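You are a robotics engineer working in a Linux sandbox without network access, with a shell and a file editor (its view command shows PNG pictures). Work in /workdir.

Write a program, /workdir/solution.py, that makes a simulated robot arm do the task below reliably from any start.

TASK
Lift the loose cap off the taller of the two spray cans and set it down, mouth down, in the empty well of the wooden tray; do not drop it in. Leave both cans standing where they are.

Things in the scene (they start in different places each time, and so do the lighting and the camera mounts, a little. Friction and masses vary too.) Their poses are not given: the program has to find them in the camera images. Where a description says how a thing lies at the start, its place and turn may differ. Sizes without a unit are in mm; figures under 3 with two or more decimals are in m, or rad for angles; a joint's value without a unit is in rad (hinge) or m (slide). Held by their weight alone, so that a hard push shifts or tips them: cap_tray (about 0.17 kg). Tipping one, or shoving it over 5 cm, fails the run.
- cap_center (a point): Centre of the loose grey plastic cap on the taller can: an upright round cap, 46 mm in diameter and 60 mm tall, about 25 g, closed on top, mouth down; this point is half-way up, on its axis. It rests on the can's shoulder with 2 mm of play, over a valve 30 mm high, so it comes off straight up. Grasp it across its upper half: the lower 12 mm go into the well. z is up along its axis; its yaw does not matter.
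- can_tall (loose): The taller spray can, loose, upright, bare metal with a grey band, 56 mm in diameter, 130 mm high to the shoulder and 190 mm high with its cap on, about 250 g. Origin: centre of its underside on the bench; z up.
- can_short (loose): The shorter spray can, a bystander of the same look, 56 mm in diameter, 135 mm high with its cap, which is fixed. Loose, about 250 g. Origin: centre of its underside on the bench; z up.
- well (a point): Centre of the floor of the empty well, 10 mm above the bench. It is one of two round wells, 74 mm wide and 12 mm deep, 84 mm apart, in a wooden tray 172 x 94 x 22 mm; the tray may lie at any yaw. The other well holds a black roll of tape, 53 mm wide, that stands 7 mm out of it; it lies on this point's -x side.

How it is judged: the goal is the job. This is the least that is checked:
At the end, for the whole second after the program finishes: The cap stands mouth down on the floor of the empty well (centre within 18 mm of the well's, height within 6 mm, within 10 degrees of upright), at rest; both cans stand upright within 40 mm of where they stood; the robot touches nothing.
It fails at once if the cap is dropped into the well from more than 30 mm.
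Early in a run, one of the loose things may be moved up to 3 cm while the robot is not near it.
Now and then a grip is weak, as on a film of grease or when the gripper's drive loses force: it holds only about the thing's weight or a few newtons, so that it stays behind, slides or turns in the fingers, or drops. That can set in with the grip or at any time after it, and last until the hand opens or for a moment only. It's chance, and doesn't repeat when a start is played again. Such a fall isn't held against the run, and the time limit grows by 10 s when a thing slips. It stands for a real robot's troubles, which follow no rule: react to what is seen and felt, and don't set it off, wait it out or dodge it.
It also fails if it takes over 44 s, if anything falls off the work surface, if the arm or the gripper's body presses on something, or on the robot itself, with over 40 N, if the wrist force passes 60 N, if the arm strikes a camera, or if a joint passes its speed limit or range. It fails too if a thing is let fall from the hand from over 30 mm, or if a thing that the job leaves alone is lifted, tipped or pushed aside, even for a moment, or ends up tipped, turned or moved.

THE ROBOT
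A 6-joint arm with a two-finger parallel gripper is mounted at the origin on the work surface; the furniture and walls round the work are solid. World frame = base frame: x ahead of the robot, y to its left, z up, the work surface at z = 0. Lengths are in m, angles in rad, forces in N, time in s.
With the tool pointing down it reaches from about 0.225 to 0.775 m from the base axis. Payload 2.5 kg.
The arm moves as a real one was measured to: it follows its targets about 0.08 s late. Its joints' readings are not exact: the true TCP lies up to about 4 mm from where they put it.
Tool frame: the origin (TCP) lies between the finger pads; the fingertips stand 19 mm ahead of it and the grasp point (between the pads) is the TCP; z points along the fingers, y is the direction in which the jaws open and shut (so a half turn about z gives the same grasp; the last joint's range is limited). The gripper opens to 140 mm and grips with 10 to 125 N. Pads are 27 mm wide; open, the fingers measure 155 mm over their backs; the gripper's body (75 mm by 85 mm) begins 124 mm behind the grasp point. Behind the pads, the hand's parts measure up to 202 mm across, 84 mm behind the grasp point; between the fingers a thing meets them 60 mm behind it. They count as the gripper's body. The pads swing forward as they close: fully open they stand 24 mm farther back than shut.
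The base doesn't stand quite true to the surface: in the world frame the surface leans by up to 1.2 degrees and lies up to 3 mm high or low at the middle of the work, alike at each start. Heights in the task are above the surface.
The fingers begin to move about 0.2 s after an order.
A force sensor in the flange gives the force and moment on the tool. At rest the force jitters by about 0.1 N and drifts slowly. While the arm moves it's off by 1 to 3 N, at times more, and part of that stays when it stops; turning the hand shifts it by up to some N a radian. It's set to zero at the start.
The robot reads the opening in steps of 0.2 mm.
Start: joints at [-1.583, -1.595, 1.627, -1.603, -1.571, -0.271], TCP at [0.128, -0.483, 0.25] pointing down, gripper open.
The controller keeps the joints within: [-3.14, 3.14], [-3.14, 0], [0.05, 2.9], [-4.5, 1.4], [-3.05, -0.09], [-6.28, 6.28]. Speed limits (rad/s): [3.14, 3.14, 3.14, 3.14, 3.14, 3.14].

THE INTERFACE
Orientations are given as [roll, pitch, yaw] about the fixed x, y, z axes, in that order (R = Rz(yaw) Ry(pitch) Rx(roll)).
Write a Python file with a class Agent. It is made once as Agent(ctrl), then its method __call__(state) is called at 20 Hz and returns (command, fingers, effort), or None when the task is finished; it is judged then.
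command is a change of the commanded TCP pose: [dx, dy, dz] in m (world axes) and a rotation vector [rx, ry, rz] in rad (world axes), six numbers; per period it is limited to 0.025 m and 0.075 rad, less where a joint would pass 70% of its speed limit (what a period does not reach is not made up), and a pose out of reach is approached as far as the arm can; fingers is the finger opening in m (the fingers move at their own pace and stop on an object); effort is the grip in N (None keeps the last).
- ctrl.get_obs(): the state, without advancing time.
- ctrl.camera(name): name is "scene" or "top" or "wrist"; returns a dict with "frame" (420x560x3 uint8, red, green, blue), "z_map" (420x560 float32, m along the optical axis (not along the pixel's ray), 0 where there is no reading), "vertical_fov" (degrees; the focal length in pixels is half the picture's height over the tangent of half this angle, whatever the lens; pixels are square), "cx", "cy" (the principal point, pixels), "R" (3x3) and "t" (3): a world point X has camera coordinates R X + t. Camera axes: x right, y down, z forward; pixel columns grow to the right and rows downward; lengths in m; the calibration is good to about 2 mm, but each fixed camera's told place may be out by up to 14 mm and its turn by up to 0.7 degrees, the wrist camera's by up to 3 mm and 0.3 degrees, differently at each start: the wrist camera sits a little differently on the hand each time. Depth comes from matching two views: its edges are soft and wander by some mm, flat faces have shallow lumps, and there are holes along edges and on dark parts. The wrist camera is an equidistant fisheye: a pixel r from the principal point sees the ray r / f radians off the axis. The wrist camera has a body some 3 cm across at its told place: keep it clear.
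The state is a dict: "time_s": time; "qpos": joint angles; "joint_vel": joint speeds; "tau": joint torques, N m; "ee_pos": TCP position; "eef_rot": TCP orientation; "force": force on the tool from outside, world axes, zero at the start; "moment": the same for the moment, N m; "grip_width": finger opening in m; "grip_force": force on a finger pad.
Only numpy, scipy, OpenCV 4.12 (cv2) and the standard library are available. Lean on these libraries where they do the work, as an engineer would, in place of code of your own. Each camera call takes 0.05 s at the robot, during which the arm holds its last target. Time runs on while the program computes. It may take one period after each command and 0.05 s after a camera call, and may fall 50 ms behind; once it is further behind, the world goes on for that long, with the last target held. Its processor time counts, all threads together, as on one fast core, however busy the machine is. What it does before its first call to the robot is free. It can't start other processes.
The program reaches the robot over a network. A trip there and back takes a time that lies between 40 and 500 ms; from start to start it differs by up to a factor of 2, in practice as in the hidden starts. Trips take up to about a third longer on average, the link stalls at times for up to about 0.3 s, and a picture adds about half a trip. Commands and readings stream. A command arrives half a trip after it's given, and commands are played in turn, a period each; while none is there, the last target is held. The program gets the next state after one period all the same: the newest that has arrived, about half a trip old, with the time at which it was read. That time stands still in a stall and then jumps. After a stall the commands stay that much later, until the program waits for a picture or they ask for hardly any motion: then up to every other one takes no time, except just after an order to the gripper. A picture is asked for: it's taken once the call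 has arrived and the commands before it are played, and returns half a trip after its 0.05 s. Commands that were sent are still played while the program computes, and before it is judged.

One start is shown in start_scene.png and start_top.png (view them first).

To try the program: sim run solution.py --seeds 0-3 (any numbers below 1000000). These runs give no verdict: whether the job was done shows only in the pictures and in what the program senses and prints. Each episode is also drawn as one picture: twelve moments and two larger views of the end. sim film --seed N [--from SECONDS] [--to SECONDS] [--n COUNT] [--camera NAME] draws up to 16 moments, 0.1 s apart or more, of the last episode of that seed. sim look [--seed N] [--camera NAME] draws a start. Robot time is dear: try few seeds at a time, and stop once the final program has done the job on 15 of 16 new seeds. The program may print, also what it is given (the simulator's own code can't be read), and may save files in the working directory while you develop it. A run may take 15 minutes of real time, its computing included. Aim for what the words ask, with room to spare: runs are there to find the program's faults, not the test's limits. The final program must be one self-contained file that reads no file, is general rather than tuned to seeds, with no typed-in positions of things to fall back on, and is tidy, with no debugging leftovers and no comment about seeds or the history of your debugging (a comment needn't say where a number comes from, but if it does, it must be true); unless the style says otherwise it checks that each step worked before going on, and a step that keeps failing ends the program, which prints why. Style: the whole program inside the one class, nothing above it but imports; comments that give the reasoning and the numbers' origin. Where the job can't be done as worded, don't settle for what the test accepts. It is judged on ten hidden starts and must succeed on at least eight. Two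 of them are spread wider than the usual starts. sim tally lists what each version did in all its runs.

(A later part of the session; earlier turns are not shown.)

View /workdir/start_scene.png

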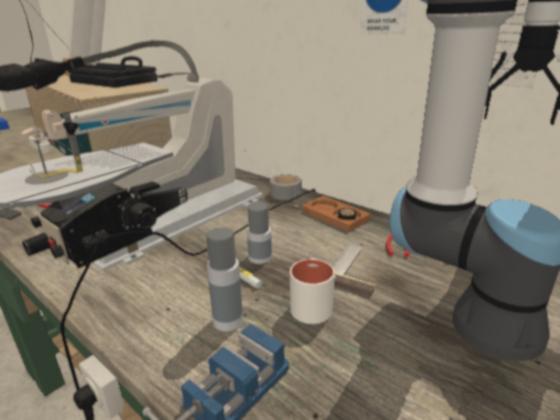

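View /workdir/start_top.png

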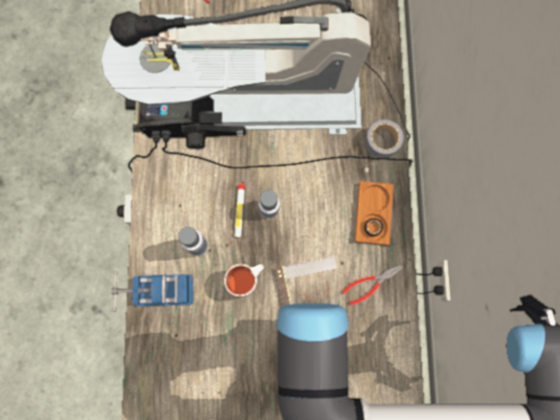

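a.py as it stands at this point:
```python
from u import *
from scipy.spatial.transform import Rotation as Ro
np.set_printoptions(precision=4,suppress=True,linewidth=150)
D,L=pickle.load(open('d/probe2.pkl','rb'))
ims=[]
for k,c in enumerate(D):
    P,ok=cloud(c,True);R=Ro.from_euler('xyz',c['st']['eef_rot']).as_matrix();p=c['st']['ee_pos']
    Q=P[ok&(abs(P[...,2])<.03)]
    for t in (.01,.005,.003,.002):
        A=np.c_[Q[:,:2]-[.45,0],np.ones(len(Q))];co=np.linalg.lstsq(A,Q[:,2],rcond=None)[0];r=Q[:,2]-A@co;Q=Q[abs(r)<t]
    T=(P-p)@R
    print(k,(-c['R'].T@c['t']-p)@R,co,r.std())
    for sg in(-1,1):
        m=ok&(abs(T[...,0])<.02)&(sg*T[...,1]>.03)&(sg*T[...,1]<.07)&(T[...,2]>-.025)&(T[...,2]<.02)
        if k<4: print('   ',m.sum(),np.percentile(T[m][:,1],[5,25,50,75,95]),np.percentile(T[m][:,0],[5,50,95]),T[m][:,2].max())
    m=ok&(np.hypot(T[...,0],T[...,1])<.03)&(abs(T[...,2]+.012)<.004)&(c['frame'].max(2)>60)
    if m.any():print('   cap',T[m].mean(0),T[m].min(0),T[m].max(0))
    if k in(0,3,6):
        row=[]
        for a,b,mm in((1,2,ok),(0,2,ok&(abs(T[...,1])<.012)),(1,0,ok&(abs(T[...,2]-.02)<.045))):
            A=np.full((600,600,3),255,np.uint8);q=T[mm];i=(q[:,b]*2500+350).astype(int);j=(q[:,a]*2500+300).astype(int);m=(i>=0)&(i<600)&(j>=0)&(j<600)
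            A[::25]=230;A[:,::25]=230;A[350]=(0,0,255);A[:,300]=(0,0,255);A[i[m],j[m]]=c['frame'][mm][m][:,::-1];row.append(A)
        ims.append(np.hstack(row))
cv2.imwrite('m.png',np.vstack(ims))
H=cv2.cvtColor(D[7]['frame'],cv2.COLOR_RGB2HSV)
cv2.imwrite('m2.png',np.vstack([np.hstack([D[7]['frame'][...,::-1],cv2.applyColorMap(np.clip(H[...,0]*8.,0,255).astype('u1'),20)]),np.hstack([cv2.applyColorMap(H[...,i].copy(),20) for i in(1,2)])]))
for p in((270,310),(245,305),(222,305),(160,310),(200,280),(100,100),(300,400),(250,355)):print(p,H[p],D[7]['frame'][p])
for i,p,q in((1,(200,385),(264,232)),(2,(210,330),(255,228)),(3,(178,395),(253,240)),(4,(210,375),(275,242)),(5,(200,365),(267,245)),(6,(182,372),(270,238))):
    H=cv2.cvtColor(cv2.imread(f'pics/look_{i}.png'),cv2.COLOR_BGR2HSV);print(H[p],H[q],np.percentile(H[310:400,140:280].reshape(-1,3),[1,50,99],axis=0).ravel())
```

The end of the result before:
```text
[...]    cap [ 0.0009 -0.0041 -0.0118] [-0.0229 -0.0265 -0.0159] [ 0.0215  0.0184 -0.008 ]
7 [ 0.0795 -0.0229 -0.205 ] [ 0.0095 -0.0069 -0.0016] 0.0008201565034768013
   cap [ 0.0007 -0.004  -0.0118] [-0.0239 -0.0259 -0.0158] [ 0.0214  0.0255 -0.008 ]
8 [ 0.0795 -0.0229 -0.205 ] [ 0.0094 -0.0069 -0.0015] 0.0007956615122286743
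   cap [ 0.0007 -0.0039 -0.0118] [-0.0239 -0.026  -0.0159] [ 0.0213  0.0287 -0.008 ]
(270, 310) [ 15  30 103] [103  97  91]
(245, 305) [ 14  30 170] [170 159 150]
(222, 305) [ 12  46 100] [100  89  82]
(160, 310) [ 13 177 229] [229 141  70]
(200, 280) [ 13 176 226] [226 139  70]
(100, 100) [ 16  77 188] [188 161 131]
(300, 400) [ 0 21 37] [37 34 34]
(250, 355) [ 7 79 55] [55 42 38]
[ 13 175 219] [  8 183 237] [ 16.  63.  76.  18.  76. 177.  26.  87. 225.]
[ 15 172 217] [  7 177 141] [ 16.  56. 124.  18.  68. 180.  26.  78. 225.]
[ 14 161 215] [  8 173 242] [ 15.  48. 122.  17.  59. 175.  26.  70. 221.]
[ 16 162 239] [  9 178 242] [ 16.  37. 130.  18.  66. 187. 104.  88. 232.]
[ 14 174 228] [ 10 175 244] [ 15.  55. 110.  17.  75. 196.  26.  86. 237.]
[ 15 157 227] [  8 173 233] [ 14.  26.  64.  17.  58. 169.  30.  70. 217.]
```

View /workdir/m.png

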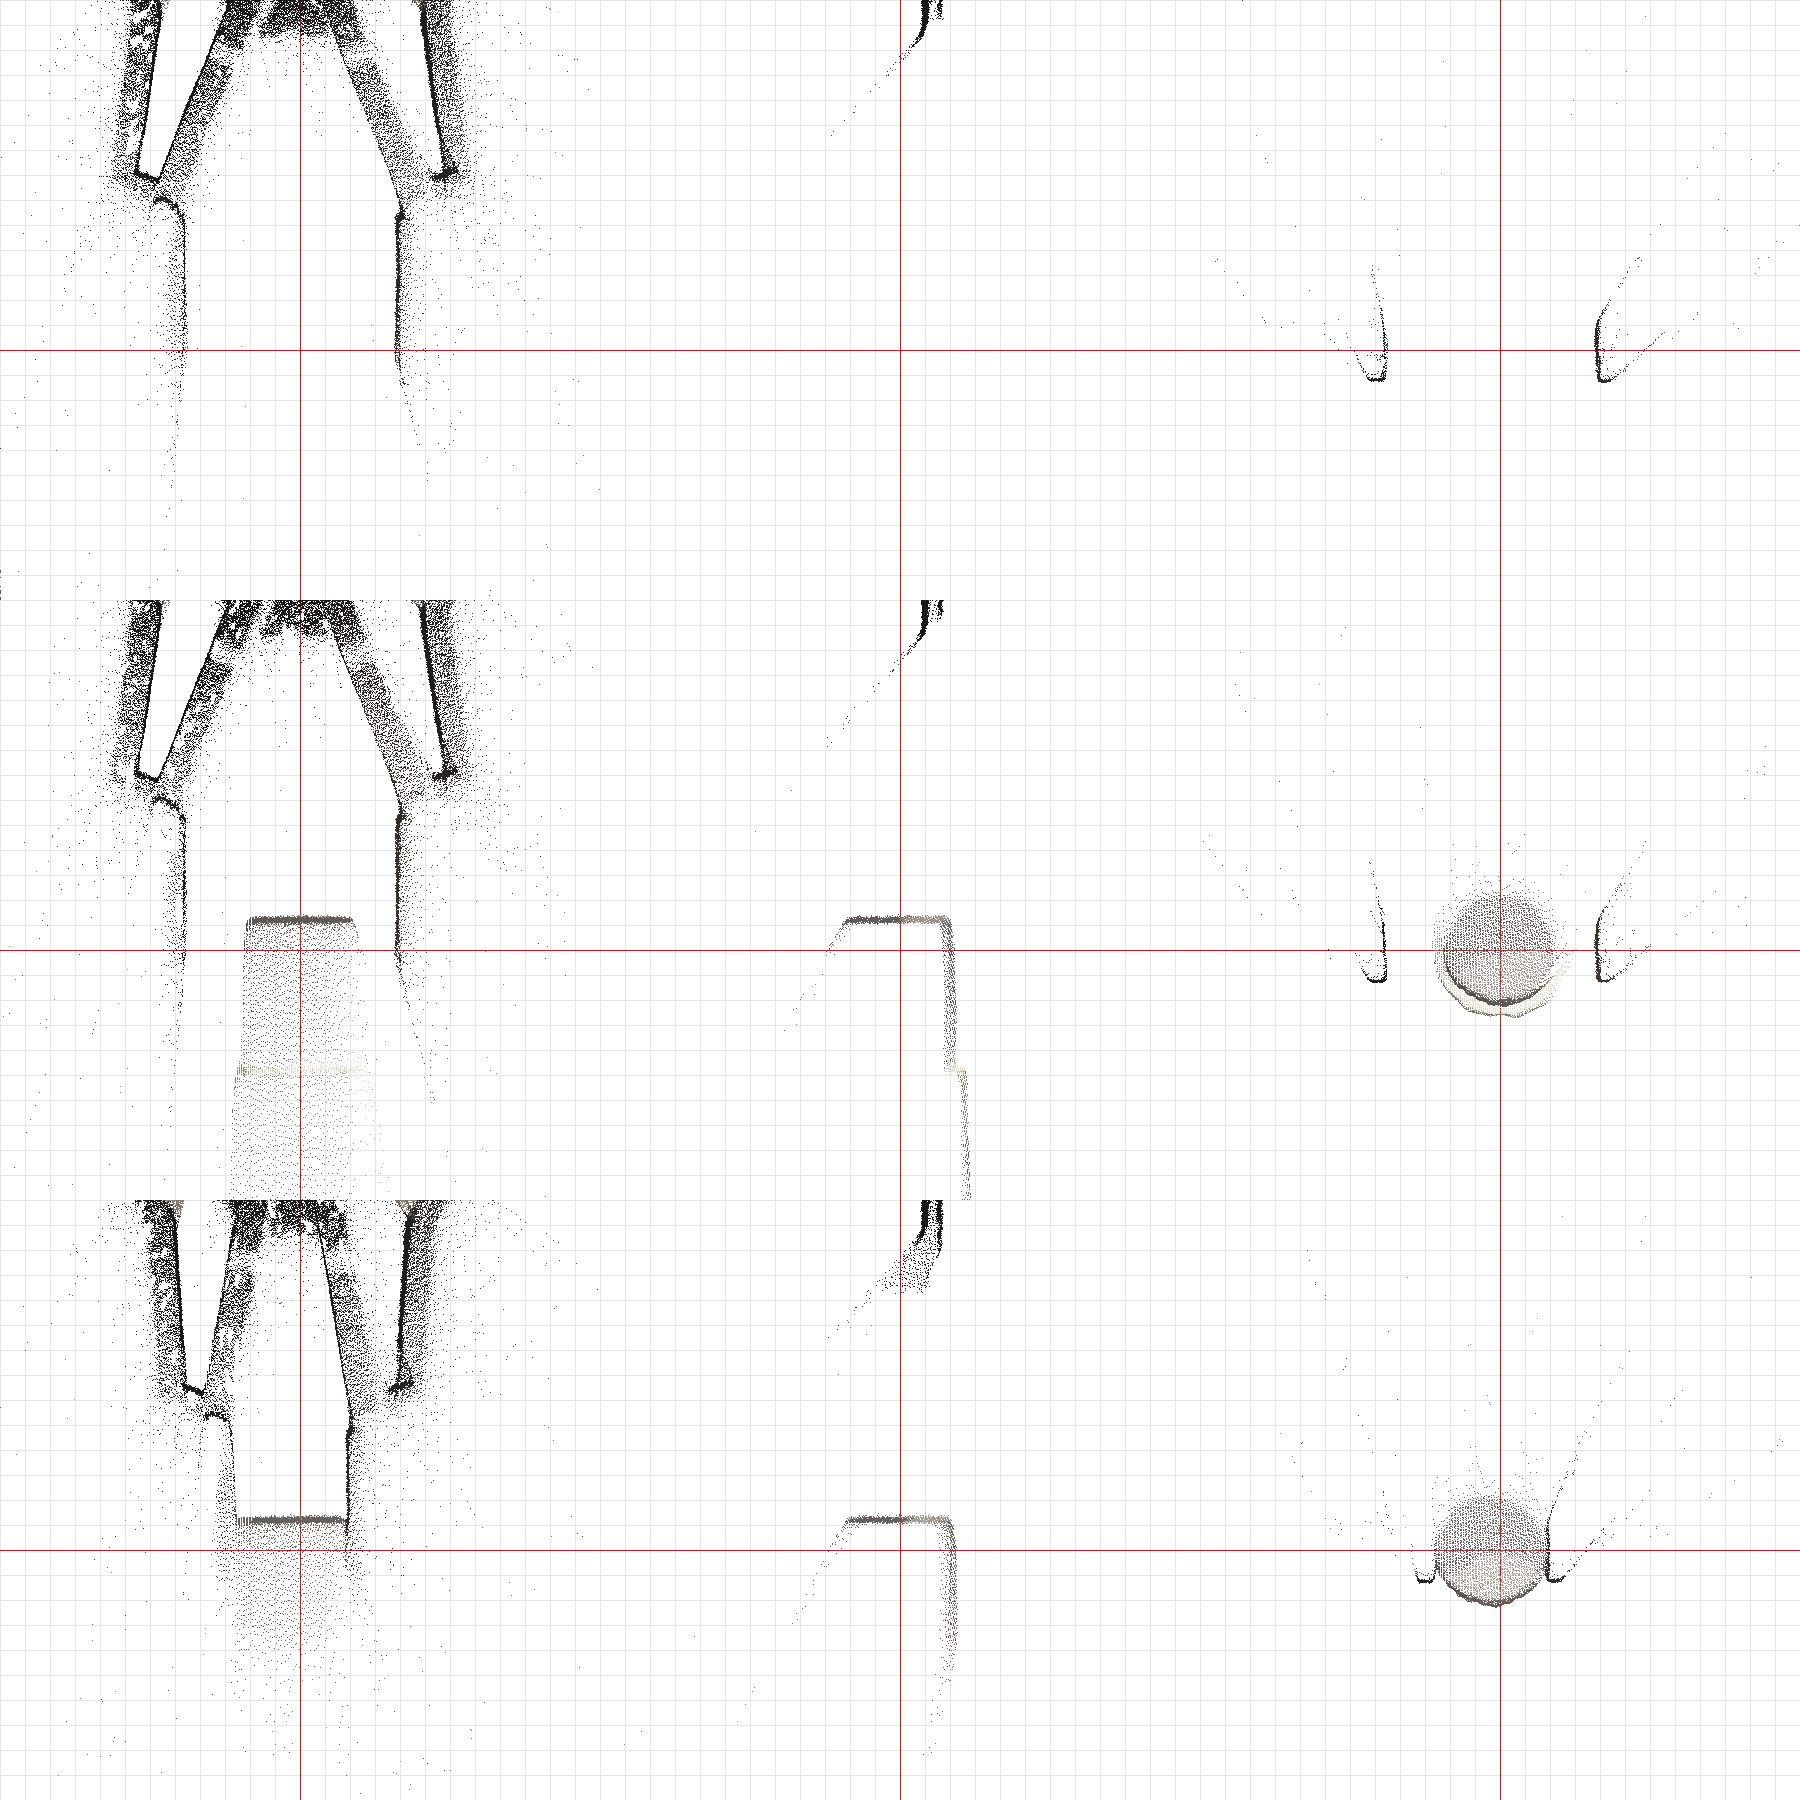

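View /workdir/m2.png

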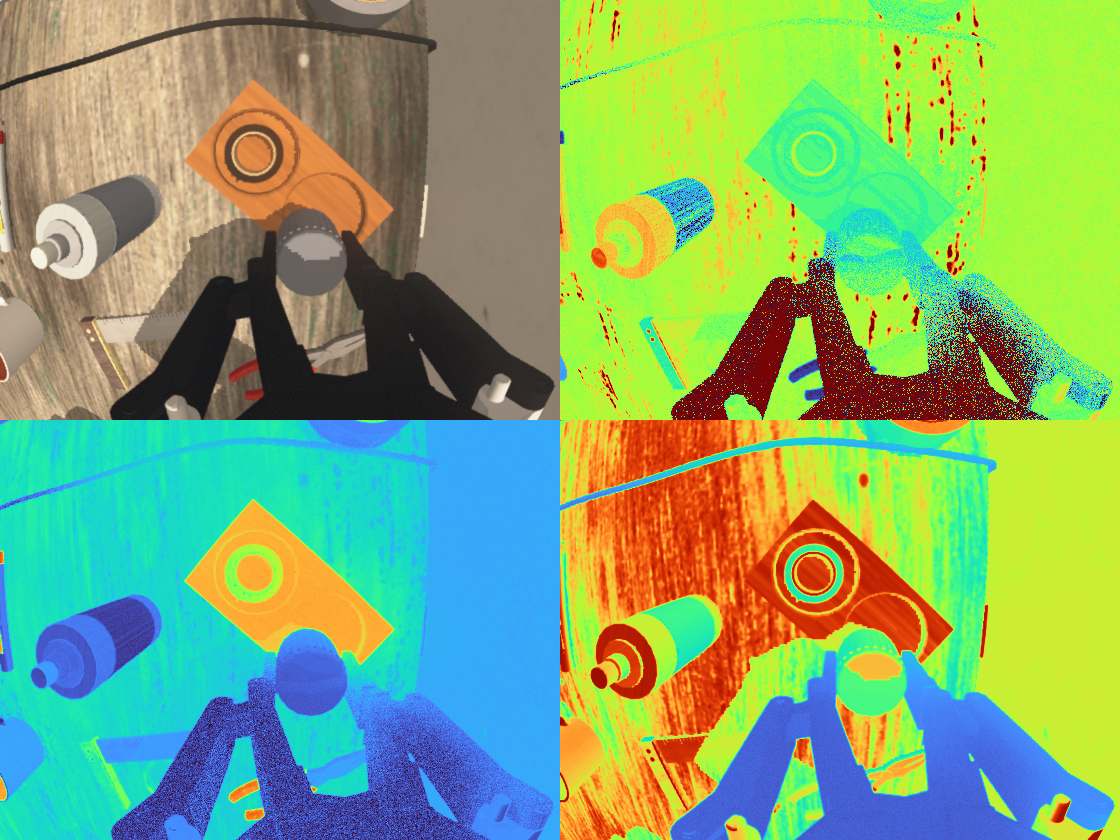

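```bash
cd /workdir; cat > solution.py <<'E'
from types import SimpleNamespace

import cv2
import numpy as np
from scipy import ndimage
from scipy.optimize import least_squares
from scipy.spatial.transform import Rotation


class Agent:
    """Moves the cap from the taller spray can into the tray's empty well.

    The fixed cameras can be 3 cm out, so they only say where to look. Whatever the hand
    acts on is measured with the wrist camera, which is first checked against the pads.
    The job is a generator that yields one motion command a period. A step that goes
    wrong raises Setback, and the job goes on from wherever the cap is then found.

    A cap's pose is its centre and its axis, which points from the mouth to the top.
    """

    class Setback(Exception):
        """A step did not work; the message says why."""

    # Sizes from the task, in m.
    CAP_RADIUS, CAP_HALF = 0.023, 0.030
    TALL_CAN = 0.190
    TRAY_HALF, TRAY_TOP = np.array([0.086, 0.047]), 0.022
    WELL_OFFSET, WELL_FLOOR = 0.042, 0.010
    FINGERTIP, PAD_HALF = 0.019, 0.0135

    PERIOD = 0.05
    FAST, SLOW, TURN = 0.40, 0.12, 1.3  # peak m/s and rad/s; commands allow 0.5 and 1.5
    OPEN = 0.080      # 17 mm to spare on each side of the cap
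    SHUT = 0.030      # well under the cap's width, so that a lost cap shows in the opening
    EFFORT = 15.0     # 60 times the cap's weight, yet it slides before the wrist is overloaded
    GRIP_UP = 0.018   # TCP over the cap's centre: the fingertips end half-way down the cap
    TRAVEL = 0.245    # TCP height at which a cap held by its very top clears the 160 mm valve
    HOVER = 0.036     # a cap this far over the floor has the fingertips above one that fell in
    BUMP, TOUCH = 10.0, 2.5  # N; the sensor is off by 1 to 3 N in motion, less at rest
    ATTEMPTS = 5

    UP = np.array([0.0, 0.0, 1.0])
    # The hand at OPEN as boxes in the tool frame (centre, half size), mirrored in y:
    # finger, linkage, body, camera, arm's wrist. From the task's figures and the wrist
    # camera's view of the hand; the last is a generous estimate.
    HAND = np.array([[[0, 0.045, -0.020], [0.014, 0.005, 0.035]],
                     [[0, 0, -0.100], [0.020, 0.075, 0.045]],
                     [[0, 0, -0.185], [0.040, 0.045, 0.061]],
                     [[0.06, 0, -0.210], [0.040, 0.040, 0.025]],
                     [[0, 0, -0.330], [0.080, 0.080, 0.080]]])

    def __init__(self, ctrl):
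        self.ctrl = ctrl
        self.state = ctrl.get_obs()
        self.pos, self.rot = self.measured_pose()  # the commanded TCP pose
        self.fingers = self.OPEN
        self.camera_error = np.zeros(3)  # wrist camera's, in the tool frame
        self.bench = np.zeros(3)         # the surface is z = bench . (x, y, 1)
        self.obstacles = np.empty((0, 3))
        self.can = None                  # x, y of the taller can
        self.tray = None                 # x, y, yaw; the yaw points to the empty well
        self.held = None                 # the cap's pose in the tool frame
        self.steps = self.job()

    def __call__(self, state):
        self.state = state
        command = next(self.steps, None)
        return None if command is None else (command, self.fingers, self.EFFORT)

    # ------------------------------------------------------------------ the job

    def job(self):
        for _ in range(self.ATTEMPTS):
            try:
                if self.tray is None:
                    yield from self.survey()
                if not self.holding():
                    cap = yield from self.search_cap()
                    yield from self.pick(cap)
                yield from self.place()
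                yield from self.verify()
                print("Done: the cap stands in the well.")
                return
            except self.Setback as setback:
                reason = str(setback)
                print(f"At {self.state['time_s']:.1f} s: {reason}.")
            yield from self.settle()
            if not self.holding():
                yield from self.open_hand()
            yield from self.rise()
        print(f"Giving up after {self.ATTEMPTS} attempts: {reason}.")

    def survey(self):
        """Find can and tray roughly, then measure the tray from above."""
        for name in ("top", "scene"):
            view = self.capture(name)
            cans, patches = self.find_cans(view), self.orange_patches(view)
            if patches and cans and abs(cans[0][2] - self.TALL_CAN) < 0.027:
                break  # 27 mm is half the difference between the two cans' heights
        else:
            raise self.Setback("the fixed cameras do not show the taller can and the tray")
        self.can = cans[0][:2]
        self.note_furniture(view, cans)
        middle = np.array(cv2.minAreaRect(self.on_level(view, patches[0], self.TRAY_TOP))[0])

        # With the TCP 10 cm short of the tray, the camera is over it and no finger hides it.
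        yield from self.move(*self.lookout(middle, 0.10))
        self.calibrate((yield from self.look()))
        view = yield from self.look()
        self.note_obstacles(view)
        self.tray = self.find_tray(view)

    def search_cap(self):
        """Look for the cap on its can, then wherever it may have fallen."""
        tray = self.tray[:2]
        between = (self.can + tray) / 2
        spots = [(self.can, 0.03), (tray, 0.08), (between, 0.20), (between, -0.05)]
        if self.held is not None:
            spots.insert(0, (self.pos[:2], 0.05))
        for spot, short in spots:
            yield from self.move(*self.lookout(spot, short))
            view = yield from self.look()
            self.note_obstacles(view)
            self.track_tray(view)
            cap = self.find_cap(view, spot, 0.6)
            if cap is not None:
                break
        else:
            raise self.Setback("the cap is not to be seen")
        if not self.orient_cap(view, cap):
            cap = yield from self.inspect_end(cap)
        if cap.axis[2] < -0.5:
            raise self.Setback("the cap lies mouth up, and one grasp cannot turn it over")
        return cap

    def inspect_end(self, cap):
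        """Look between the fingers at one end of a lying cap, to tell mouth from top."""
        poses = []
        for along in (cap.axis, -cap.axis):
            rot = self.pointing_down(np.arctan2(along[1], along[0]))
            for up in (0.10, 0.16, 0.22):
                # The camera, 80 mm ahead of the TCP and 205 mm above, sees the end at 25 degrees.
                ahead = self.CAP_HALF + (up + 0.205) * np.tan(np.radians(25)) - 0.080
                poses.append((cap.centre + rot.apply([ahead, 0, -up]), rot))
        pos, rot = self.cheapest(poses, [self.cost(*pose) for pose in poses], "look into the cap")
        yield from self.move(self.above(pos), rot)
        yield from self.move(pos, guarded=True)
        view = yield from self.look()
        yield from self.rise()
        cap = self.find_cap(view, cap.centre, 0.08)
        if cap is None or not self.orient_cap(view, cap):
            raise self.Setback("the cap's mouth cannot be told from its top")
        return cap

    def pick(self, cap):
        pos, rot = self.plan_grasp(cap)
        yield from self.move(self.above(pos), rot)

        # Measure again with the fingertips just over the cap: it may have been moved.
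        yield from self.move(pos + 0.050 * self.UP, guarded=True)
        seen = self.find_cap((yield from self.look()), cap.centre, 0.05)
        if seen is None or abs(seen.axis @ cap.axis) < np.cos(np.radians(15)):
            raise self.Setback("the cap is no longer as it was seen")
        cap.centre = seen.centre
        if cap.centre[2] > 0.14:
            self.can = cap.centre[:2]
        pos = self.grasp_point(cap, rot)
        yield from self.move(np.append(pos[:2], self.pos[2]), speed=self.SLOW)
        yield from self.move(pos, speed=self.SLOW, guarded=True)
        yield from self.settle()
        yield from self.close_hand()
        self.held = self.in_tool(cap, pos, rot)
        self.forget(cap)

        # Slowly while the cap is round the valve.
        yield from self.rise(self.SLOW if cap.centre[2] > 0.14 else self.FAST)

    def place(self):
        self.measure_held((yield from self.look()))
        poses = self.placements(self.held)
        pos, rot = self.cheapest(poses, [self.cost(*pose) for pose in poses], "reach the well")
        yield from self.move(self.above(pos), rot, 0.7 * self.FAST, carrying=True)
        view = yield from self.look()
        self.measure_held(view)
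        self.track_tray(view)
        yield from self.move(*self.over_well(self.HOVER), guarded=True, carrying=True)

        # Cap and bench in one close picture give the gap to about a millimetre.
        self.measure_held((yield from self.look()))
        yield from self.move(*self.over_well(self.HOVER), self.SLOW, carrying=True)
        yield from self.move(*self.over_well(0.002), self.SLOW / 2, guarded=True, carrying=True)
        yield from self.settle()

        # The arm is stiff and the force arrives late, so feel for the floor in small steps.
        # A weak grip passes on no force; then the steps end 3 mm past the floor as seen.
        free = self.state["force"][2]
        for _ in range(7):
            yield from self.move(self.pos - 0.0007 * self.UP)
            yield from self.settle()
            if self.state["force"][2] - free > self.TOUCH:
                break
        else:
            self.measure_held((yield from self.look()))
            if self.pos[2] - self.over_well(0.0)[0][2] > 0.003:
                raise self.Setback("the cap has not reached the well's floor")
        if not (yield from self.open_hand()):
            raise self.Setback("the hand does not open")
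        yield from self.rise()

    def verify(self):
        well = self.well()
        if self.rot.apply(self.UP)[2] > -0.95:  # a slanted hand's camera looks past the well
            yield from self.move(*self.lookout(well[:2], 0.03))
        view = yield from self.look()
        self.track_tray(view)
        cap = self.find_cap(view, well, 0.06)
        if cap is None or not self.orient_cap(view, cap) or cap.axis[2] < np.cos(np.radians(8)):
            raise self.Setback("no cap stands mouth down at the well")
        off = cap.centre - self.well() - self.CAP_HALF * self.UP
        if np.hypot(*off[:2]) > 0.015 or abs(off[2]) > 0.005:  # the well leaves 14 mm of play
            raise self.Setback("the cap is not on the well's floor")

    # ------------------------------------------------------------------ planning

    def well(self):
        x, y, yaw = self.tray
        x, y = x + self.WELL_OFFSET * np.cos(yaw), y + self.WELL_OFFSET * np.sin(yaw)
        return np.array([x, y, self.bench @ [x, y, 1] + self.WELL_FLOOR])

    def bench_normal(self):
        return self.unit(np.append(-self.bench[:2], 1))

    def above(self, pos):
        return np.array([pos[0], pos[1], self.TRAVEL])

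    def lookout(self, spot, short):
        """Pose at travel height, `short` nearer the base than the spot, camera outward."""
        radius = max(np.hypot(*spot) - short, 0.30)
        return self.above(radius * self.unit(spot)), self.pointing_down(np.arctan2(spot[1], spot[0]))

    def plan_grasp(self, cap):
        """A standing cap is taken along its axis at the best yaw. For a fallen one the hand
        slants about the jaw axis, sharing the turn between picking up and setting down."""
        self.forget(cap)
        if cap.axis[2] > 0.95:
            jaws = [np.cross(cap.axis, [np.cos(a), np.sin(a), 0])
                    for a in np.radians(np.arange(0, 360, 15))]
            slants = [0]
        else:
            jaws = [np.cross(cap.axis, self.UP), np.cross(self.UP, cap.axis)]
            slants = np.radians(np.arange(-75, 76, 15))
        poses, costs = [], []
        for jaw in map(self.unit, jaws):
            axial = Rotation.from_matrix(np.c_[np.cross(cap.axis, jaw), jaw, -cap.axis])
            for slant in slants:
                rot = axial * Rotation.from_rotvec([0, slant, 0])
                pos = self.grasp_point(cap, rot)
                cost = self.cost(pos, rot)
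                if slant and np.isfinite(cost):
                    cost += min(self.cost(*pose, start=(pos, rot))
                                for pose in self.placements(self.in_tool(cap, pos, rot)))
                poses.append((pos, rot))
                costs.append(cost)
        return self.cheapest(poses, costs, "grasp the cap")

    def grasp_point(self, cap, rot):
        """On the cap's axis, raised if need be to keep the fingertips 5 mm off the bench."""
        pos = cap.centre + self.GRIP_UP * cap.axis
        tips = np.abs(rot.as_matrix()[2]) @ [self.PAD_HALF, self.OPEN / 2, self.FINGERTIP]
        pos[2] = max(pos[2], self.bench @ [pos[0], pos[1], 1] + tips + 0.005)
        return pos

    def over_well(self, gap, held=None, yaw=0.0):
        """TCP pose that holds the cap upright, `gap` over the well's floor."""
        held, normal = held or self.held, self.bench_normal()
        righting = Rotation.align_vectors([normal], [self.rot.apply(held.axis)])[0]
        rot = Rotation.from_rotvec(yaw * normal) * righting * self.rot
        return self.well() + (self.CAP_HALF + gap) * normal - rot.apply(held.centre), rot

    def placements(self, held):
        return [self.over_well(0.0, held, yaw) for yaw in np.radians(np.arange(0, 360, 20))]

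    def cost(self, pos, rot, start=None):
        """Price of travelling over to a pose and going down to it; infinite if unsafe.
        Turning and slanting cost a little, having under 3 cm of room costs a lot."""
        from_pos, from_rot = start or (self.pos, self.rot)
        slant = np.arccos(np.clip(-rot.apply(self.UP)[2], -1, 1))
        if slant > np.radians(78):  # the fifth joint's range ends at 85 degrees
            return np.inf
        room = self.room(pos, rot)
        if room < 0.004:
            return np.inf
        turn = (rot * from_rot.inv()).as_rotvec()
        for share in (0.25, 0.5, 0.75, 1.0):
            on_the_way = self.above(self.arc(from_pos, pos, share))
            if self.room(on_the_way, Rotation.from_rotvec(share * turn) * from_rot) < 0.015:
                return np.inf
        return np.linalg.norm(turn) + 2 * slant ** 2 + 150 * max(0.03 - room, 0)

    def room(self, pos, rot):
        """Distance from the hand to the nearest obstacle; zero if the arm can't hold the pose."""
        wrist = pos + rot.apply(self.HAND[-1, 0])
        if not 0.28 < np.hypot(*wrist[:2]) < 0.75:  # inside the reach of 0.225 to 0.775
            return 0.0
        points = (self.obstacles - pos) @ rot.as_matrix()
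        points[:, 1] = np.abs(points[:, 1])
        points = points[(np.abs(points[:, 0]) < 0.14) & (points[:, 1] < 0.12)]
        outside = np.abs(points[:, None] - self.HAND[:, 0]) - self.HAND[:, 1]
        return self.box_distance(outside).min(initial=1.0)

    def cheapest(self, poses, costs, purpose):
        if not np.isfinite(min(costs)):
            raise self.Setback(f"there is no room to {purpose}")
        return poses[np.argmin(costs)]

    def note_furniture(self, view, cans):
        """Keep the high things that a fixed camera sees, other than the cans and the arm."""
        points = view.points[view.valid & (view.height > 0.11) & (view.height < 0.7)]
        for can in cans:
            points = points[np.linalg.norm(points[:, :2] - can[:2], axis=1) > 0.07]
        # Seen from above, the arm lies within 25 cm of the line from its base to the TCP.
        tcp = self.pos[:2]
        along = np.clip(points[:, :2] @ tcp / (tcp @ tcp), 0, 1)
        self.add_obstacles(points[np.linalg.norm(points[:, :2] - np.outer(along, tcp), axis=1) > 0.25])

    def note_obstacles(self, view):
        self.add_obstacles(view.points[view.valid & ~view.hand & (view.height > 0.008)][::3])

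    def add_obstacles(self, points):
        """One point is kept in each 8 mm cube."""
        points = np.vstack([self.obstacles, points[np.hypot(points[:, 0], points[:, 1]) < 0.95]])
        cubes = np.round(points / 0.008).astype(np.int64) @ [1, 1 << 10, 1 << 20]
        self.obstacles = points[np.unique(cubes, return_index=True)[1]]

    def forget(self, cap):
        """The cap itself is no obstacle."""
        self.obstacles = self.obstacles[self.cap_distance(self.obstacles, cap.centre, cap.axis) > 0.008]

    # ------------------------------------------------------------------ motion

    def move(self, pos, rot=None, speed=FAST, guarded=False, carrying=False):
        """Go to a pose with a half-cosine profile, accelerating at 2 m/s^2 at the most."""
        start, force = self.pos, self.state["force"]
        turn = np.zeros(3) if rot is None else (rot * self.rot.inv()).as_rotvec()
        length, angle = np.linalg.norm(pos - start), np.linalg.norm(turn)
        duration = np.pi / 2 * max(length / speed, angle / self.TURN, np.sqrt(length + 0.3 * angle))
        shares = (1 - np.cos(np.linspace(0, np.pi, int(duration / self.PERIOD) + 2))) / 2
        for before, share in zip(shares, shares[1:]):
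            if carrying and not self.holding():
                raise self.Setback("the cap slipped out of the fingers")
            if guarded and np.linalg.norm(self.state["force"] - force) > self.BUMP:
                raise self.Setback("the hand met something on its way down")
            step, twist = self.arc(start, pos, share) - self.pos, (share - before) * turn
            self.pos, self.rot = self.pos + step, Rotation.from_rotvec(twist) * self.rot
            yield np.concatenate([step, twist])

    def rise(self, speed=FAST):
        yield from self.move(self.above(self.pos), speed=speed)

    def wait(self, until, least=0.0):
        """Hold still until a condition is met, and say whether it was.
        Two seconds cover the slowest trip, a stall and the fingers' travel."""
        for period in range(round(2.0 / self.PERIOD)):
            if period * self.PERIOD >= least and until():
                return True
            yield np.zeros(6)
        return False

    def settle(self):
        """Wait for the arm to rest at its target. If it rests elsewhere, the controller
        has cut a command short, and the reckoning restarts from the measured pose."""
        def arrived():
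            pos, rot = self.measured_pose()
            return (np.linalg.norm(pos - self.pos) < 0.002 and (rot * self.rot.inv()).magnitude() < 0.01
                    and np.abs(self.state["joint_vel"]).max() < 0.02)
        if not (yield from self.wait(arrived, least=self.lag)):
            self.pos, self.rot = self.measured_pose()

    def open_hand(self):
        self.fingers = self.OPEN
        return (yield from self.wait(lambda: self.state["grip_width"] > self.OPEN - 0.003))

    def close_hand(self):
        self.fingers = self.SHUT
        gripped = yield from self.wait(
            lambda: abs(self.state["grip_width"] - 2 * self.CAP_RADIUS) < 0.004
            and self.state["grip_force"] > self.EFFORT / 2, least=0.5)
        if not gripped:
            self.fingers = self.OPEN
            raise self.Setback("the fingers got no firm grip on the cap")

    def holding(self):
        return self.fingers == self.SHUT and self.state["grip_width"] > 2 * self.CAP_RADIUS - 0.008

    def measured_pose(self):
        return np.array(self.state["ee_pos"]), Rotation.from_euler("xyz", self.state["eef_rot"])

    # ------------------------------------------------------------------ pictures

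    def capture(self, name):
        """A picture as world points, with their heights over the bench that it shows."""
        asked = self.ctrl.get_obs()["time_s"]
        shot = self.ctrl.camera(name)
        self.state = self.ctrl.get_obs()
        # A picture takes over a round trip; with the arm's 0.08 s, a command shows by then.
        self.lag = np.clip(self.state["time_s"] - asked, 0.15, 0.8) + 0.08

        depth = cv2.medianBlur(shot["z_map"], 3)
        rows, columns = depth.shape
        focal = rows / 2 / np.tan(np.radians(shot["vertical_fov"]) / 2)
        u, v = np.meshgrid(np.float32((np.arange(columns) - shot["cx"]) / focal),
                           np.float32((np.arange(rows) - shot["cy"]) / focal))
        eye = -shot["R"].T @ shot["t"]
        if name == "wrist":
            angle = np.maximum(np.hypot(u, v), 1e-6)
            stretch = np.tan(angle) / angle
            u, v = u * stretch, v * stretch
            eye = eye - self.rot.apply(self.camera_error)
        rays = np.dstack([u, v, np.ones_like(u)]) @ np.float32(shot["R"])
        points = np.float32(eye) + rays * depth[..., None]
        # Soft depth edges leave points in mid-air; they show as a steep change of depth.
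        step = cv2.morphologyEx(depth, cv2.MORPH_GRADIENT, np.ones((3, 3), np.uint8))
        valid = (depth > 0) & (step < 0.04 * depth)

        flat = points[valid & (np.abs(points[..., 2]) < 0.04)][::20].astype(float)
        if len(flat) < 100:
            bench = self.bench
        else:
            terms, near = np.c_[flat[:, :2], np.ones(len(flat))], slice(None)
            for _ in range(5):
                bench = np.linalg.lstsq(terms[near], flat[near, 2], rcond=None)[0]
                error = np.abs(terms @ bench - flat[:, 2])
                near = error <= 2.5 * np.median(error)
        height = points @ np.float32([-bench[0], -bench[1], 1]) - np.float32(bench[2])
        return SimpleNamespace(eye=eye, rays=rays, points=points, valid=valid, bench=bench,
                               height=height, hsv=cv2.cvtColor(shot["frame"], cv2.COLOR_RGB2HSV))

    def look(self):
        """A wrist picture at rest, also in the tool frame and with the hand marked."""
        yield from self.settle()
        view = self.capture("wrist")
        self.bench = view.bench
        view.tool = (view.points - np.float32(self.pos)) @ np.float32(self.rot.as_matrix())
        x, y, z = np.moveaxis(view.tool, 2, 0)
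        view.hand = self.grow(view.valid & (z < self.FINGERTIP) & (np.abs(x) < 0.06) & (np.abs(y) < 0.11), 4)
        return view

    def calibrate(self, view):
        """The camera's told place can be 4 mm out at the pads, twice the cap's play.
        It sees the +y pad's inner face, which truly lies at half the opening."""
        x, y, z = view.tool[view.valid].T
        error = y - self.state["grip_width"] / 2
        face = (np.abs(x) < 0.009) & (np.abs(error) < 0.008) & (z > -0.045) & (z < -0.005)
        if face.sum() < 30:
            raise self.Setback("the wrist camera does not show the finger pad")
        self.camera_error[1] += np.median(error[face])

    def clusters(self, points, cell):
        """Split points into the groups that hang together when seen from above."""
        if len(points) == 0:
            return []
        index = tuple(((points[:, :2] - points[:, :2].min(0)) / cell).astype(int).T)
        grid = np.zeros(np.max(index, axis=1) + 1, bool)
        grid[index] = True
        labels = ndimage.label(grid, np.ones((3, 3)))[0][index]
        return [points[labels == label] for label in np.flatnonzero(np.bincount(labels) >= 30)]

    def find_cans(self, view):
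        """(x, y, height) of the narrow things of about a can's height, tallest first."""
        reach = np.hypot(view.points[..., 0], view.points[..., 1])
        high = view.valid & (view.height > 0.11) & (reach < 0.9)
        cans = []
        for group in self.clusters(np.c_[view.points[high][:, :2], view.height[high]], 0.008):
            top = np.percentile(group[:, 2], 95)
            middle = np.median(group[group[:, 2] > top - 0.015, :2], axis=0)
            if 0.025 < np.ptp(group[:, :2], axis=0).max() < 0.09 and top < 0.22 and 0.25 < np.hypot(*middle) < 0.75:
                cans.append(np.append(middle, top).astype(float))
        return sorted(cans, key=lambda can: -can[2])

    # ------------------------------------------------------------------ the tray

    def orange_patches(self, view):
        """Outlines (rows, columns) of the low orange patches of tray size, largest first.
        In the pictures the tray's saturation is about 100 over the bench's, its hue 13 to 16."""
        hue, saturation = view.hsv[..., 0], view.hsv[..., 1]
        low = view.valid & (np.abs(view.height - 0.01) < 0.03)
        orange = low & (saturation > np.median(saturation[low]) + 50) & (hue > 6) & (hue < 24)
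        orange = cv2.morphologyEx(orange.astype(np.uint8), cv2.MORPH_OPEN, np.ones((3, 3), np.uint8))
        patches = []
        for contour in cv2.findContours(orange, cv2.RETR_EXTERNAL, cv2.CHAIN_APPROX_NONE)[0]:
            outline = contour[:, 0, 1], contour[:, 0, 0]
            area = cv2.contourArea(cv2.convexHull(self.on_level(view, outline, self.TRAY_TOP)))
            if 0.25 < area / (4 * self.TRAY_HALF.prod()) < 1.8:
                patches.append((area, outline))
        return [outline for _, outline in sorted(patches, key=lambda patch: -patch[0])]

    def fit_tray(self, view, outline, guess):
        """Fit the tray's silhouette to the unhidden part of an outline; None if it doesn't fit."""
        hidden = view.valid & (view.height > 0.04)
        hidden[[0, -1]] = hidden[:, [0, -1]] = True
        free = ~self.grow(hidden, 9)[outline]
        if free.sum() < 60:
            return None
        pixels = outline[0][free], outline[1][free]
        hits = np.stack([self.on_level(view, pixels, level) for level in (self.TRAY_TOP, 0.0)])

        def outside(pose):
            cos, sin = np.cos(pose[2]), np.sin(pose[2])
            return np.abs((hits - pose[:2]) @ [[cos, -sin], [sin, cos]]) - self.TRAY_HALF

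        def error(pose):  # a ray of the silhouette grazes the upper or the lower edge
            return self.box_distance(outside(pose)).min(0)

        pose = least_squares(error, guess, loss="soft_l1", f_scale=0.002, x_scale=[1, 1, 10], max_nfev=40).x
        on_edge = np.abs(error(pose)) < 0.003
        ends_and_sides = np.bincount(outside(pose)[0, on_edge].argmax(1), minlength=2)
        return pose if on_edge.mean() > 0.6 and ends_and_sides.min() > 20 else None

    def find_tray(self, view):
        for outline in self.orange_patches(view):
            middle, size, angle = cv2.minAreaRect(self.on_level(view, outline, self.TRAY_TOP))
            pose = self.fit_tray(view, outline, [*middle, np.radians(angle + 90 * (size[0] < size[1]))])
            if pose is None:
                continue
            # The tape stands 19 mm over its well's floor.
            offset = self.WELL_OFFSET * np.array([np.cos(pose[2]), np.sin(pose[2])])
            wells = [view.height[view.valid & (np.linalg.norm(view.points[..., :2] - centre, axis=2) < 0.027)]
                     for centre in (pose[:2] + offset, pose[:2] - offset)]
            if min(map(len, wells)) > 50:
                ahead, behind = (np.percentile(well, 80) for well in wells)
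                if abs(ahead - behind) > 0.006:
                    return pose + [0, 0, np.pi * (ahead > behind)]
        raise self.Setback("the wrist camera does not show the tray with one empty well")

    def track_tray(self, view):
        """Follow the tray if it has been shifted; a picture that hides it changes nothing."""
        for outline in self.orange_patches(view):
            pose = self.fit_tray(view, outline, self.tray)
            if pose is not None and np.all(np.abs(pose - self.tray) < [0.05, 0.05, 0.7]):
                self.tray = pose
                return

    # ------------------------------------------------------------------ the cap

    def cap_distance(self, points, centre, axis):
        """Signed distance of points from the cap, taken as a solid cylinder."""
        along = (points - centre) @ axis
        across = np.linalg.norm(points - centre - np.outer(along, axis), axis=1)
        return self.box_distance(np.c_[across - self.CAP_RADIUS, np.abs(along) - self.CAP_HALF])

    def fit_cap(self, points, guesses):
        """Best fit from several (centre, axis) guesses; None if the points are not a cap's."""
        points = points[::len(points) // 300 + 1].astype(float)

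        def error(pose):  # the last term holds the axis at unit length
            return np.append(self.cap_distance(points, pose[:3], self.unit(pose[3:])),
                             0.01 * (pose[3:] @ pose[3:] - 1))

        fits = [least_squares(error, np.concatenate(guess), loss="soft_l1", f_scale=0.0007,
                              x_scale=[1, 1, 1, 30, 30, 30], ftol=1e-3, max_nfev=25) for guess in guesses]
        best = min(fits, key=lambda fit: fit.cost)
        if np.mean(np.abs(best.fun) < 0.0025) < 0.8:
            return None
        return SimpleNamespace(centre=best.x[:3], axis=self.unit(best.x[3:]))

    def find_cap(self, view, near, radius):
        """The cap nearest to a place, on its can or off it; the axis's sign is left open."""
        seen = view.valid & ~view.hand & (view.height > 0.033)  # over the tray and its tape
        points = np.c_[view.points[seen], view.height[seen], view.hsv[seen][:, 1]]
        points = points[np.linalg.norm(points[:, :2] - near[:2], axis=1) < radius + 0.06]
        if len(points) == 0:
            return None
        # On its can, the cap is what stands over 140 mm. Off it, it is under 110 mm,
        # and what lies beneath anything higher is part of that higher thing.
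        on_can = (points[:, 3] > 0.14) & (np.linalg.norm(points[:, :2] - self.can, axis=1) < 0.10)
        index = tuple(((points[:, :2] - points[:, :2].min(0)) / 0.003).astype(int).T)
        tops = np.zeros(np.max(index, axis=1) + 1, np.float32)
        np.maximum.at(tops, index, points[:, 3])
        off_can = ~self.grow(tops > 0.11, 3)[index]

        groups = self.clusters(points[on_can], 0.004) + self.clusters(points[off_can], 0.004)
        grey = np.median(view.hsv[::8, ::8, 1]) + 25
        for group in sorted(groups, key=lambda g: np.linalg.norm(g[:, :2].mean(0) - near[:2])):
            middle, size, angle = cv2.minAreaRect(np.float32(group[:, :2]))
            if min(size) < 0.030 or max(size) > 0.085 or np.median(group[:, 4]) > grey:
                continue
            top = np.percentile(group[:, 2], 95)
            guesses = [([*middle, top - self.CAP_HALF], self.UP)]
            guesses += [([*middle, top - self.CAP_RADIUS], [np.cos(a), np.sin(a), 0])
                        for a in np.radians([angle, angle + 90])]
            cap = self.fit_cap(group[:, :3], guesses)
            if cap is None or np.linalg.norm(cap.centre[:2] - near[:2]) > radius:
                continue
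            if cap.centre[2] - self.bench @ [*middle, 1] > self.CAP_RADIUS - 0.005:
                return cap
        return None

    def orient_cap(self, view, cap):
        """Point the axis to the closed end, and say whether the picture shows which that is.
        Rays aimed at the near end stop there if it is the top, and go on into a mouth."""
        facing = self.unit(view.eye - cap.centre) @ cap.axis
        outward = np.copysign(1, facing) * cap.axis
        end = cap.centre + self.CAP_HALF * outward - view.eye
        if -self.unit(end) @ outward < 0.3:  # seen at under 17 degrees
            return False
        sights = view.points[view.valid & ~view.hand] - view.eye
        sights = sights[np.linalg.norm(sights - end, axis=1) < 0.08]
        crossings = sights * (end @ outward / (sights @ outward))[:, None]
        aimed = np.linalg.norm(crossings - end, axis=1) < 0.6 * self.CAP_RADIUS
        if aimed.sum() < 10:
            return False
        beyond = np.linalg.norm(sights[aimed], axis=1) - np.linalg.norm(crossings[aimed], axis=1)
        cap.axis = outward if np.median(beyond) < 0.012 else -outward
        return True

    def measure_held(self, view):
        """Measure how the cap sits between the pads: it may have slid, or turned about y."""
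        x, y, z = np.moveaxis(view.tool, 2, 0)
        between = view.valid & (np.abs(y) < 0.018) & (np.hypot(x, z) < 0.055)
        if not self.holding() or (between & (z < self.FINGERTIP + 0.005)).sum() < 100:
            self.fingers = self.OPEN
            raise self.Setback("the cap is not in the fingers")
        turns = Rotation.from_rotvec([[0, 0, 0], [0, 0.5, 0], [0, -0.5, 0]])
        held = self.fit_cap(view.tool[between], [(self.held.centre, axis) for axis in turns.apply(self.held.axis)])
        if held is None:
            raise self.Setback("the cap's pose in the fingers is unclear")
        held.axis = self.unit(held.axis * [1, 0, 1]) * np.sign(held.axis @ self.held.axis)
        self.held = held

    # ------------------------------------------------------------------ geometry

    @staticmethod
    def unit(vector):
        return vector / np.linalg.norm(vector)

    @staticmethod
    def pointing_down(yaw):
        return Rotation.from_euler("xyz", [np.pi, 0, yaw])

    @staticmethod
    def in_tool(cap, pos, rot):
        return SimpleNamespace(centre=rot.inv().apply(cap.centre - pos), axis=rot.inv().apply(cap.axis))

    @staticmethod
    def arc(start, end, share):
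        """Interpolate in cylinder coordinates, so that paths lead round the base."""
        a, b = (np.array([np.hypot(p[0], p[1]), np.arctan2(p[1], p[0]), p[2]]) for p in (start, end))
        radius, bearing, z = a + share * (b - a)
        return np.array([radius * np.cos(bearing), radius * np.sin(bearing), z])

    @staticmethod
    def box_distance(outside):
        """Signed distance from a box, given how far a point is outside it along each axis."""
        return np.linalg.norm(np.maximum(outside, 0), axis=-1) + np.minimum(outside.max(-1), 0)

    @staticmethod
    def grow(mask, pixels):
        return cv2.dilate(mask.astype(np.uint8), np.ones((2 * pixels + 1,) * 2, np.uint8)) > 0

    @staticmethod
    def on_level(view, pixels, level):
        """x, y where the pixels' rays pass a height over the bench: sharper than depth at edges."""
        normal, rays = np.append(-view.bench[:2], 1), view.rays[pixels]
        reach = (view.bench[2] + level - view.eye @ normal) / (rays @ normal)
        return np.float32(view.eye[:2] + rays[:, :2] * reach[:, None])
E
sed -i 's/^        self.obstacles = np.empty((0, 3))/        self.lag = 0.0                   # s until a command shows in the state\n&/' solution.py
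cat > off.py <<'E'
import pickle,time,numpy as np,scipy
from solution import *
np.set_printoptions(precision=4,suppress=True,linewidth=150);print(scipy.__version__)
D0=pickle.load(open('d/p106680.pkl','rb'));D,L=pickle.load(open('d/probe2.pkl','rb'))
class C:
    st=D0['st']
    def get_obs(s):return s.st
    def camera(s,n):return s.c
c=C();a=Agent(c)
def run(g):
    try:
        while 1:next(g)
    except StopIteration as e:return e.value
def T(f,*x):
    t=time.process_time();r=f(*x);print('  [%s %.0fms]'%(f.__name__,(time.process_time()-t)*1e3),end='');return r
for n in('scene','top'):
    c.c=D0[n];v=T(a.capture,n);cans=T(a.find_cans,v);print(cans,[cv2.minAreaRect(a.on_level(v,p,.022)) for p in T(a.orange_patches,v)])
a.can=cans[0][:2];T(a.note_furniture,v,cans);print(len(a.obstacles))
def look(k):
    c.c=D[k];a.state=c.st=D[k]['st'];a.pos,a.rot=a.measured_pose();return T(run,a.look())
a.calibrate(look(0));print(a.camera_error);a.tray=T(a.find_tray,look(0));print(a.tray)
for k in range(9):
    v=look(k);T(a.track_tray,v);print(k,a.tray,a.well())
    if k<3:
        T(a.note_obstacles,v);cap=T(a.find_cap,v,a.can,.6);print(cap,T(a.orient_cap,v,cap),cap.axis)
        p,r=T(a.plan_grasp,cap);print(p,r.as_euler('xyz'),a.room(p,r));a.held=a.in_tool(cap,p,r)
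    if k>4:
        a.fingers=a.SHUT;T(a.measure_held,v);print(a.held)
print([round(a.room(*p),3) for p in a.placements(a.held)])
E
OMP_NUM_THREADS=1 OPENBLAS_NUM_THREADS=1 python3 off.py
```

```text
1.16.1
  [capture 27ms]  [find_cans 13ms]  [orange_patches 3ms][array([ 0.4686, -0.0057,  0.189 ]), array([0.5237, 0.3137, 0.1368])] [((3.2052297592163086, -0.1297951340675354), (0.04553375393152237, 0.3833765387535095), 74.02619934082031), ((0.4721693992614746, -0.1711616814136505), (0.13669927418231964, 0.13450391590595245), 41.790985107421875)]
  [capture 16ms]  [find_cans 9ms]  [orange_patches 2ms][array([0.4541, 0.0001, 0.1913]), array([0.5128, 0.3168, 0.1402])] [((0.4815100431442261, -0.15464206039905548), (0.17519907653331757, 0.10062374919652939), 48.791748046875)]
  [note_furniture 8ms]5665
  [run 20ms][ 0.     -0.0035  0.    ]
  [run 15ms]  [find_tray 30ms][ 0.4885 -0.1747  3.9901]
  [run 14ms]  [track_tray 5ms]0 [ 0.4885 -0.1747  3.9901] [ 0.4608 -0.2062  0.0082]
  [note_obstacles 2ms]
Traceback (most recent call last):
  File "/workdir/off.py", line 25, in <module>
    T(a.note_obstacles,v);cap=T(a.find_cap,v,a.can,.6);print(cap,T(a.orient_cap,v,cap),cap.axis)
                              ~^^^^^^^^^^^^^^^^^^^^^^^
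  File "/workdir/off.py", line 15, in T
    t=time.process_time();r=f(*x);print('  [%s %.0fms]'%(f.__name__,(time.process_time()-t)*1e3),end='');return r
                            ~^^^^
  File "/workdir/solution.py", line 585, in find_cap
    middle, size, angle = cv2.minAreaRect(np.float32(group[:, :2]))
                          ~~~~~~~~~~~~~~~^^^^^^^^^^^^^^^^^^^^^^^^^^
cv2.error: OpenCV(4.12.0) /io/opencv/modules/imgproc/src/convhull.cpp:143: error: (-215:Assertion failed) total >= 0 && (depth == CV_32F || depth == CV_32S) in function 'convexHull'
```

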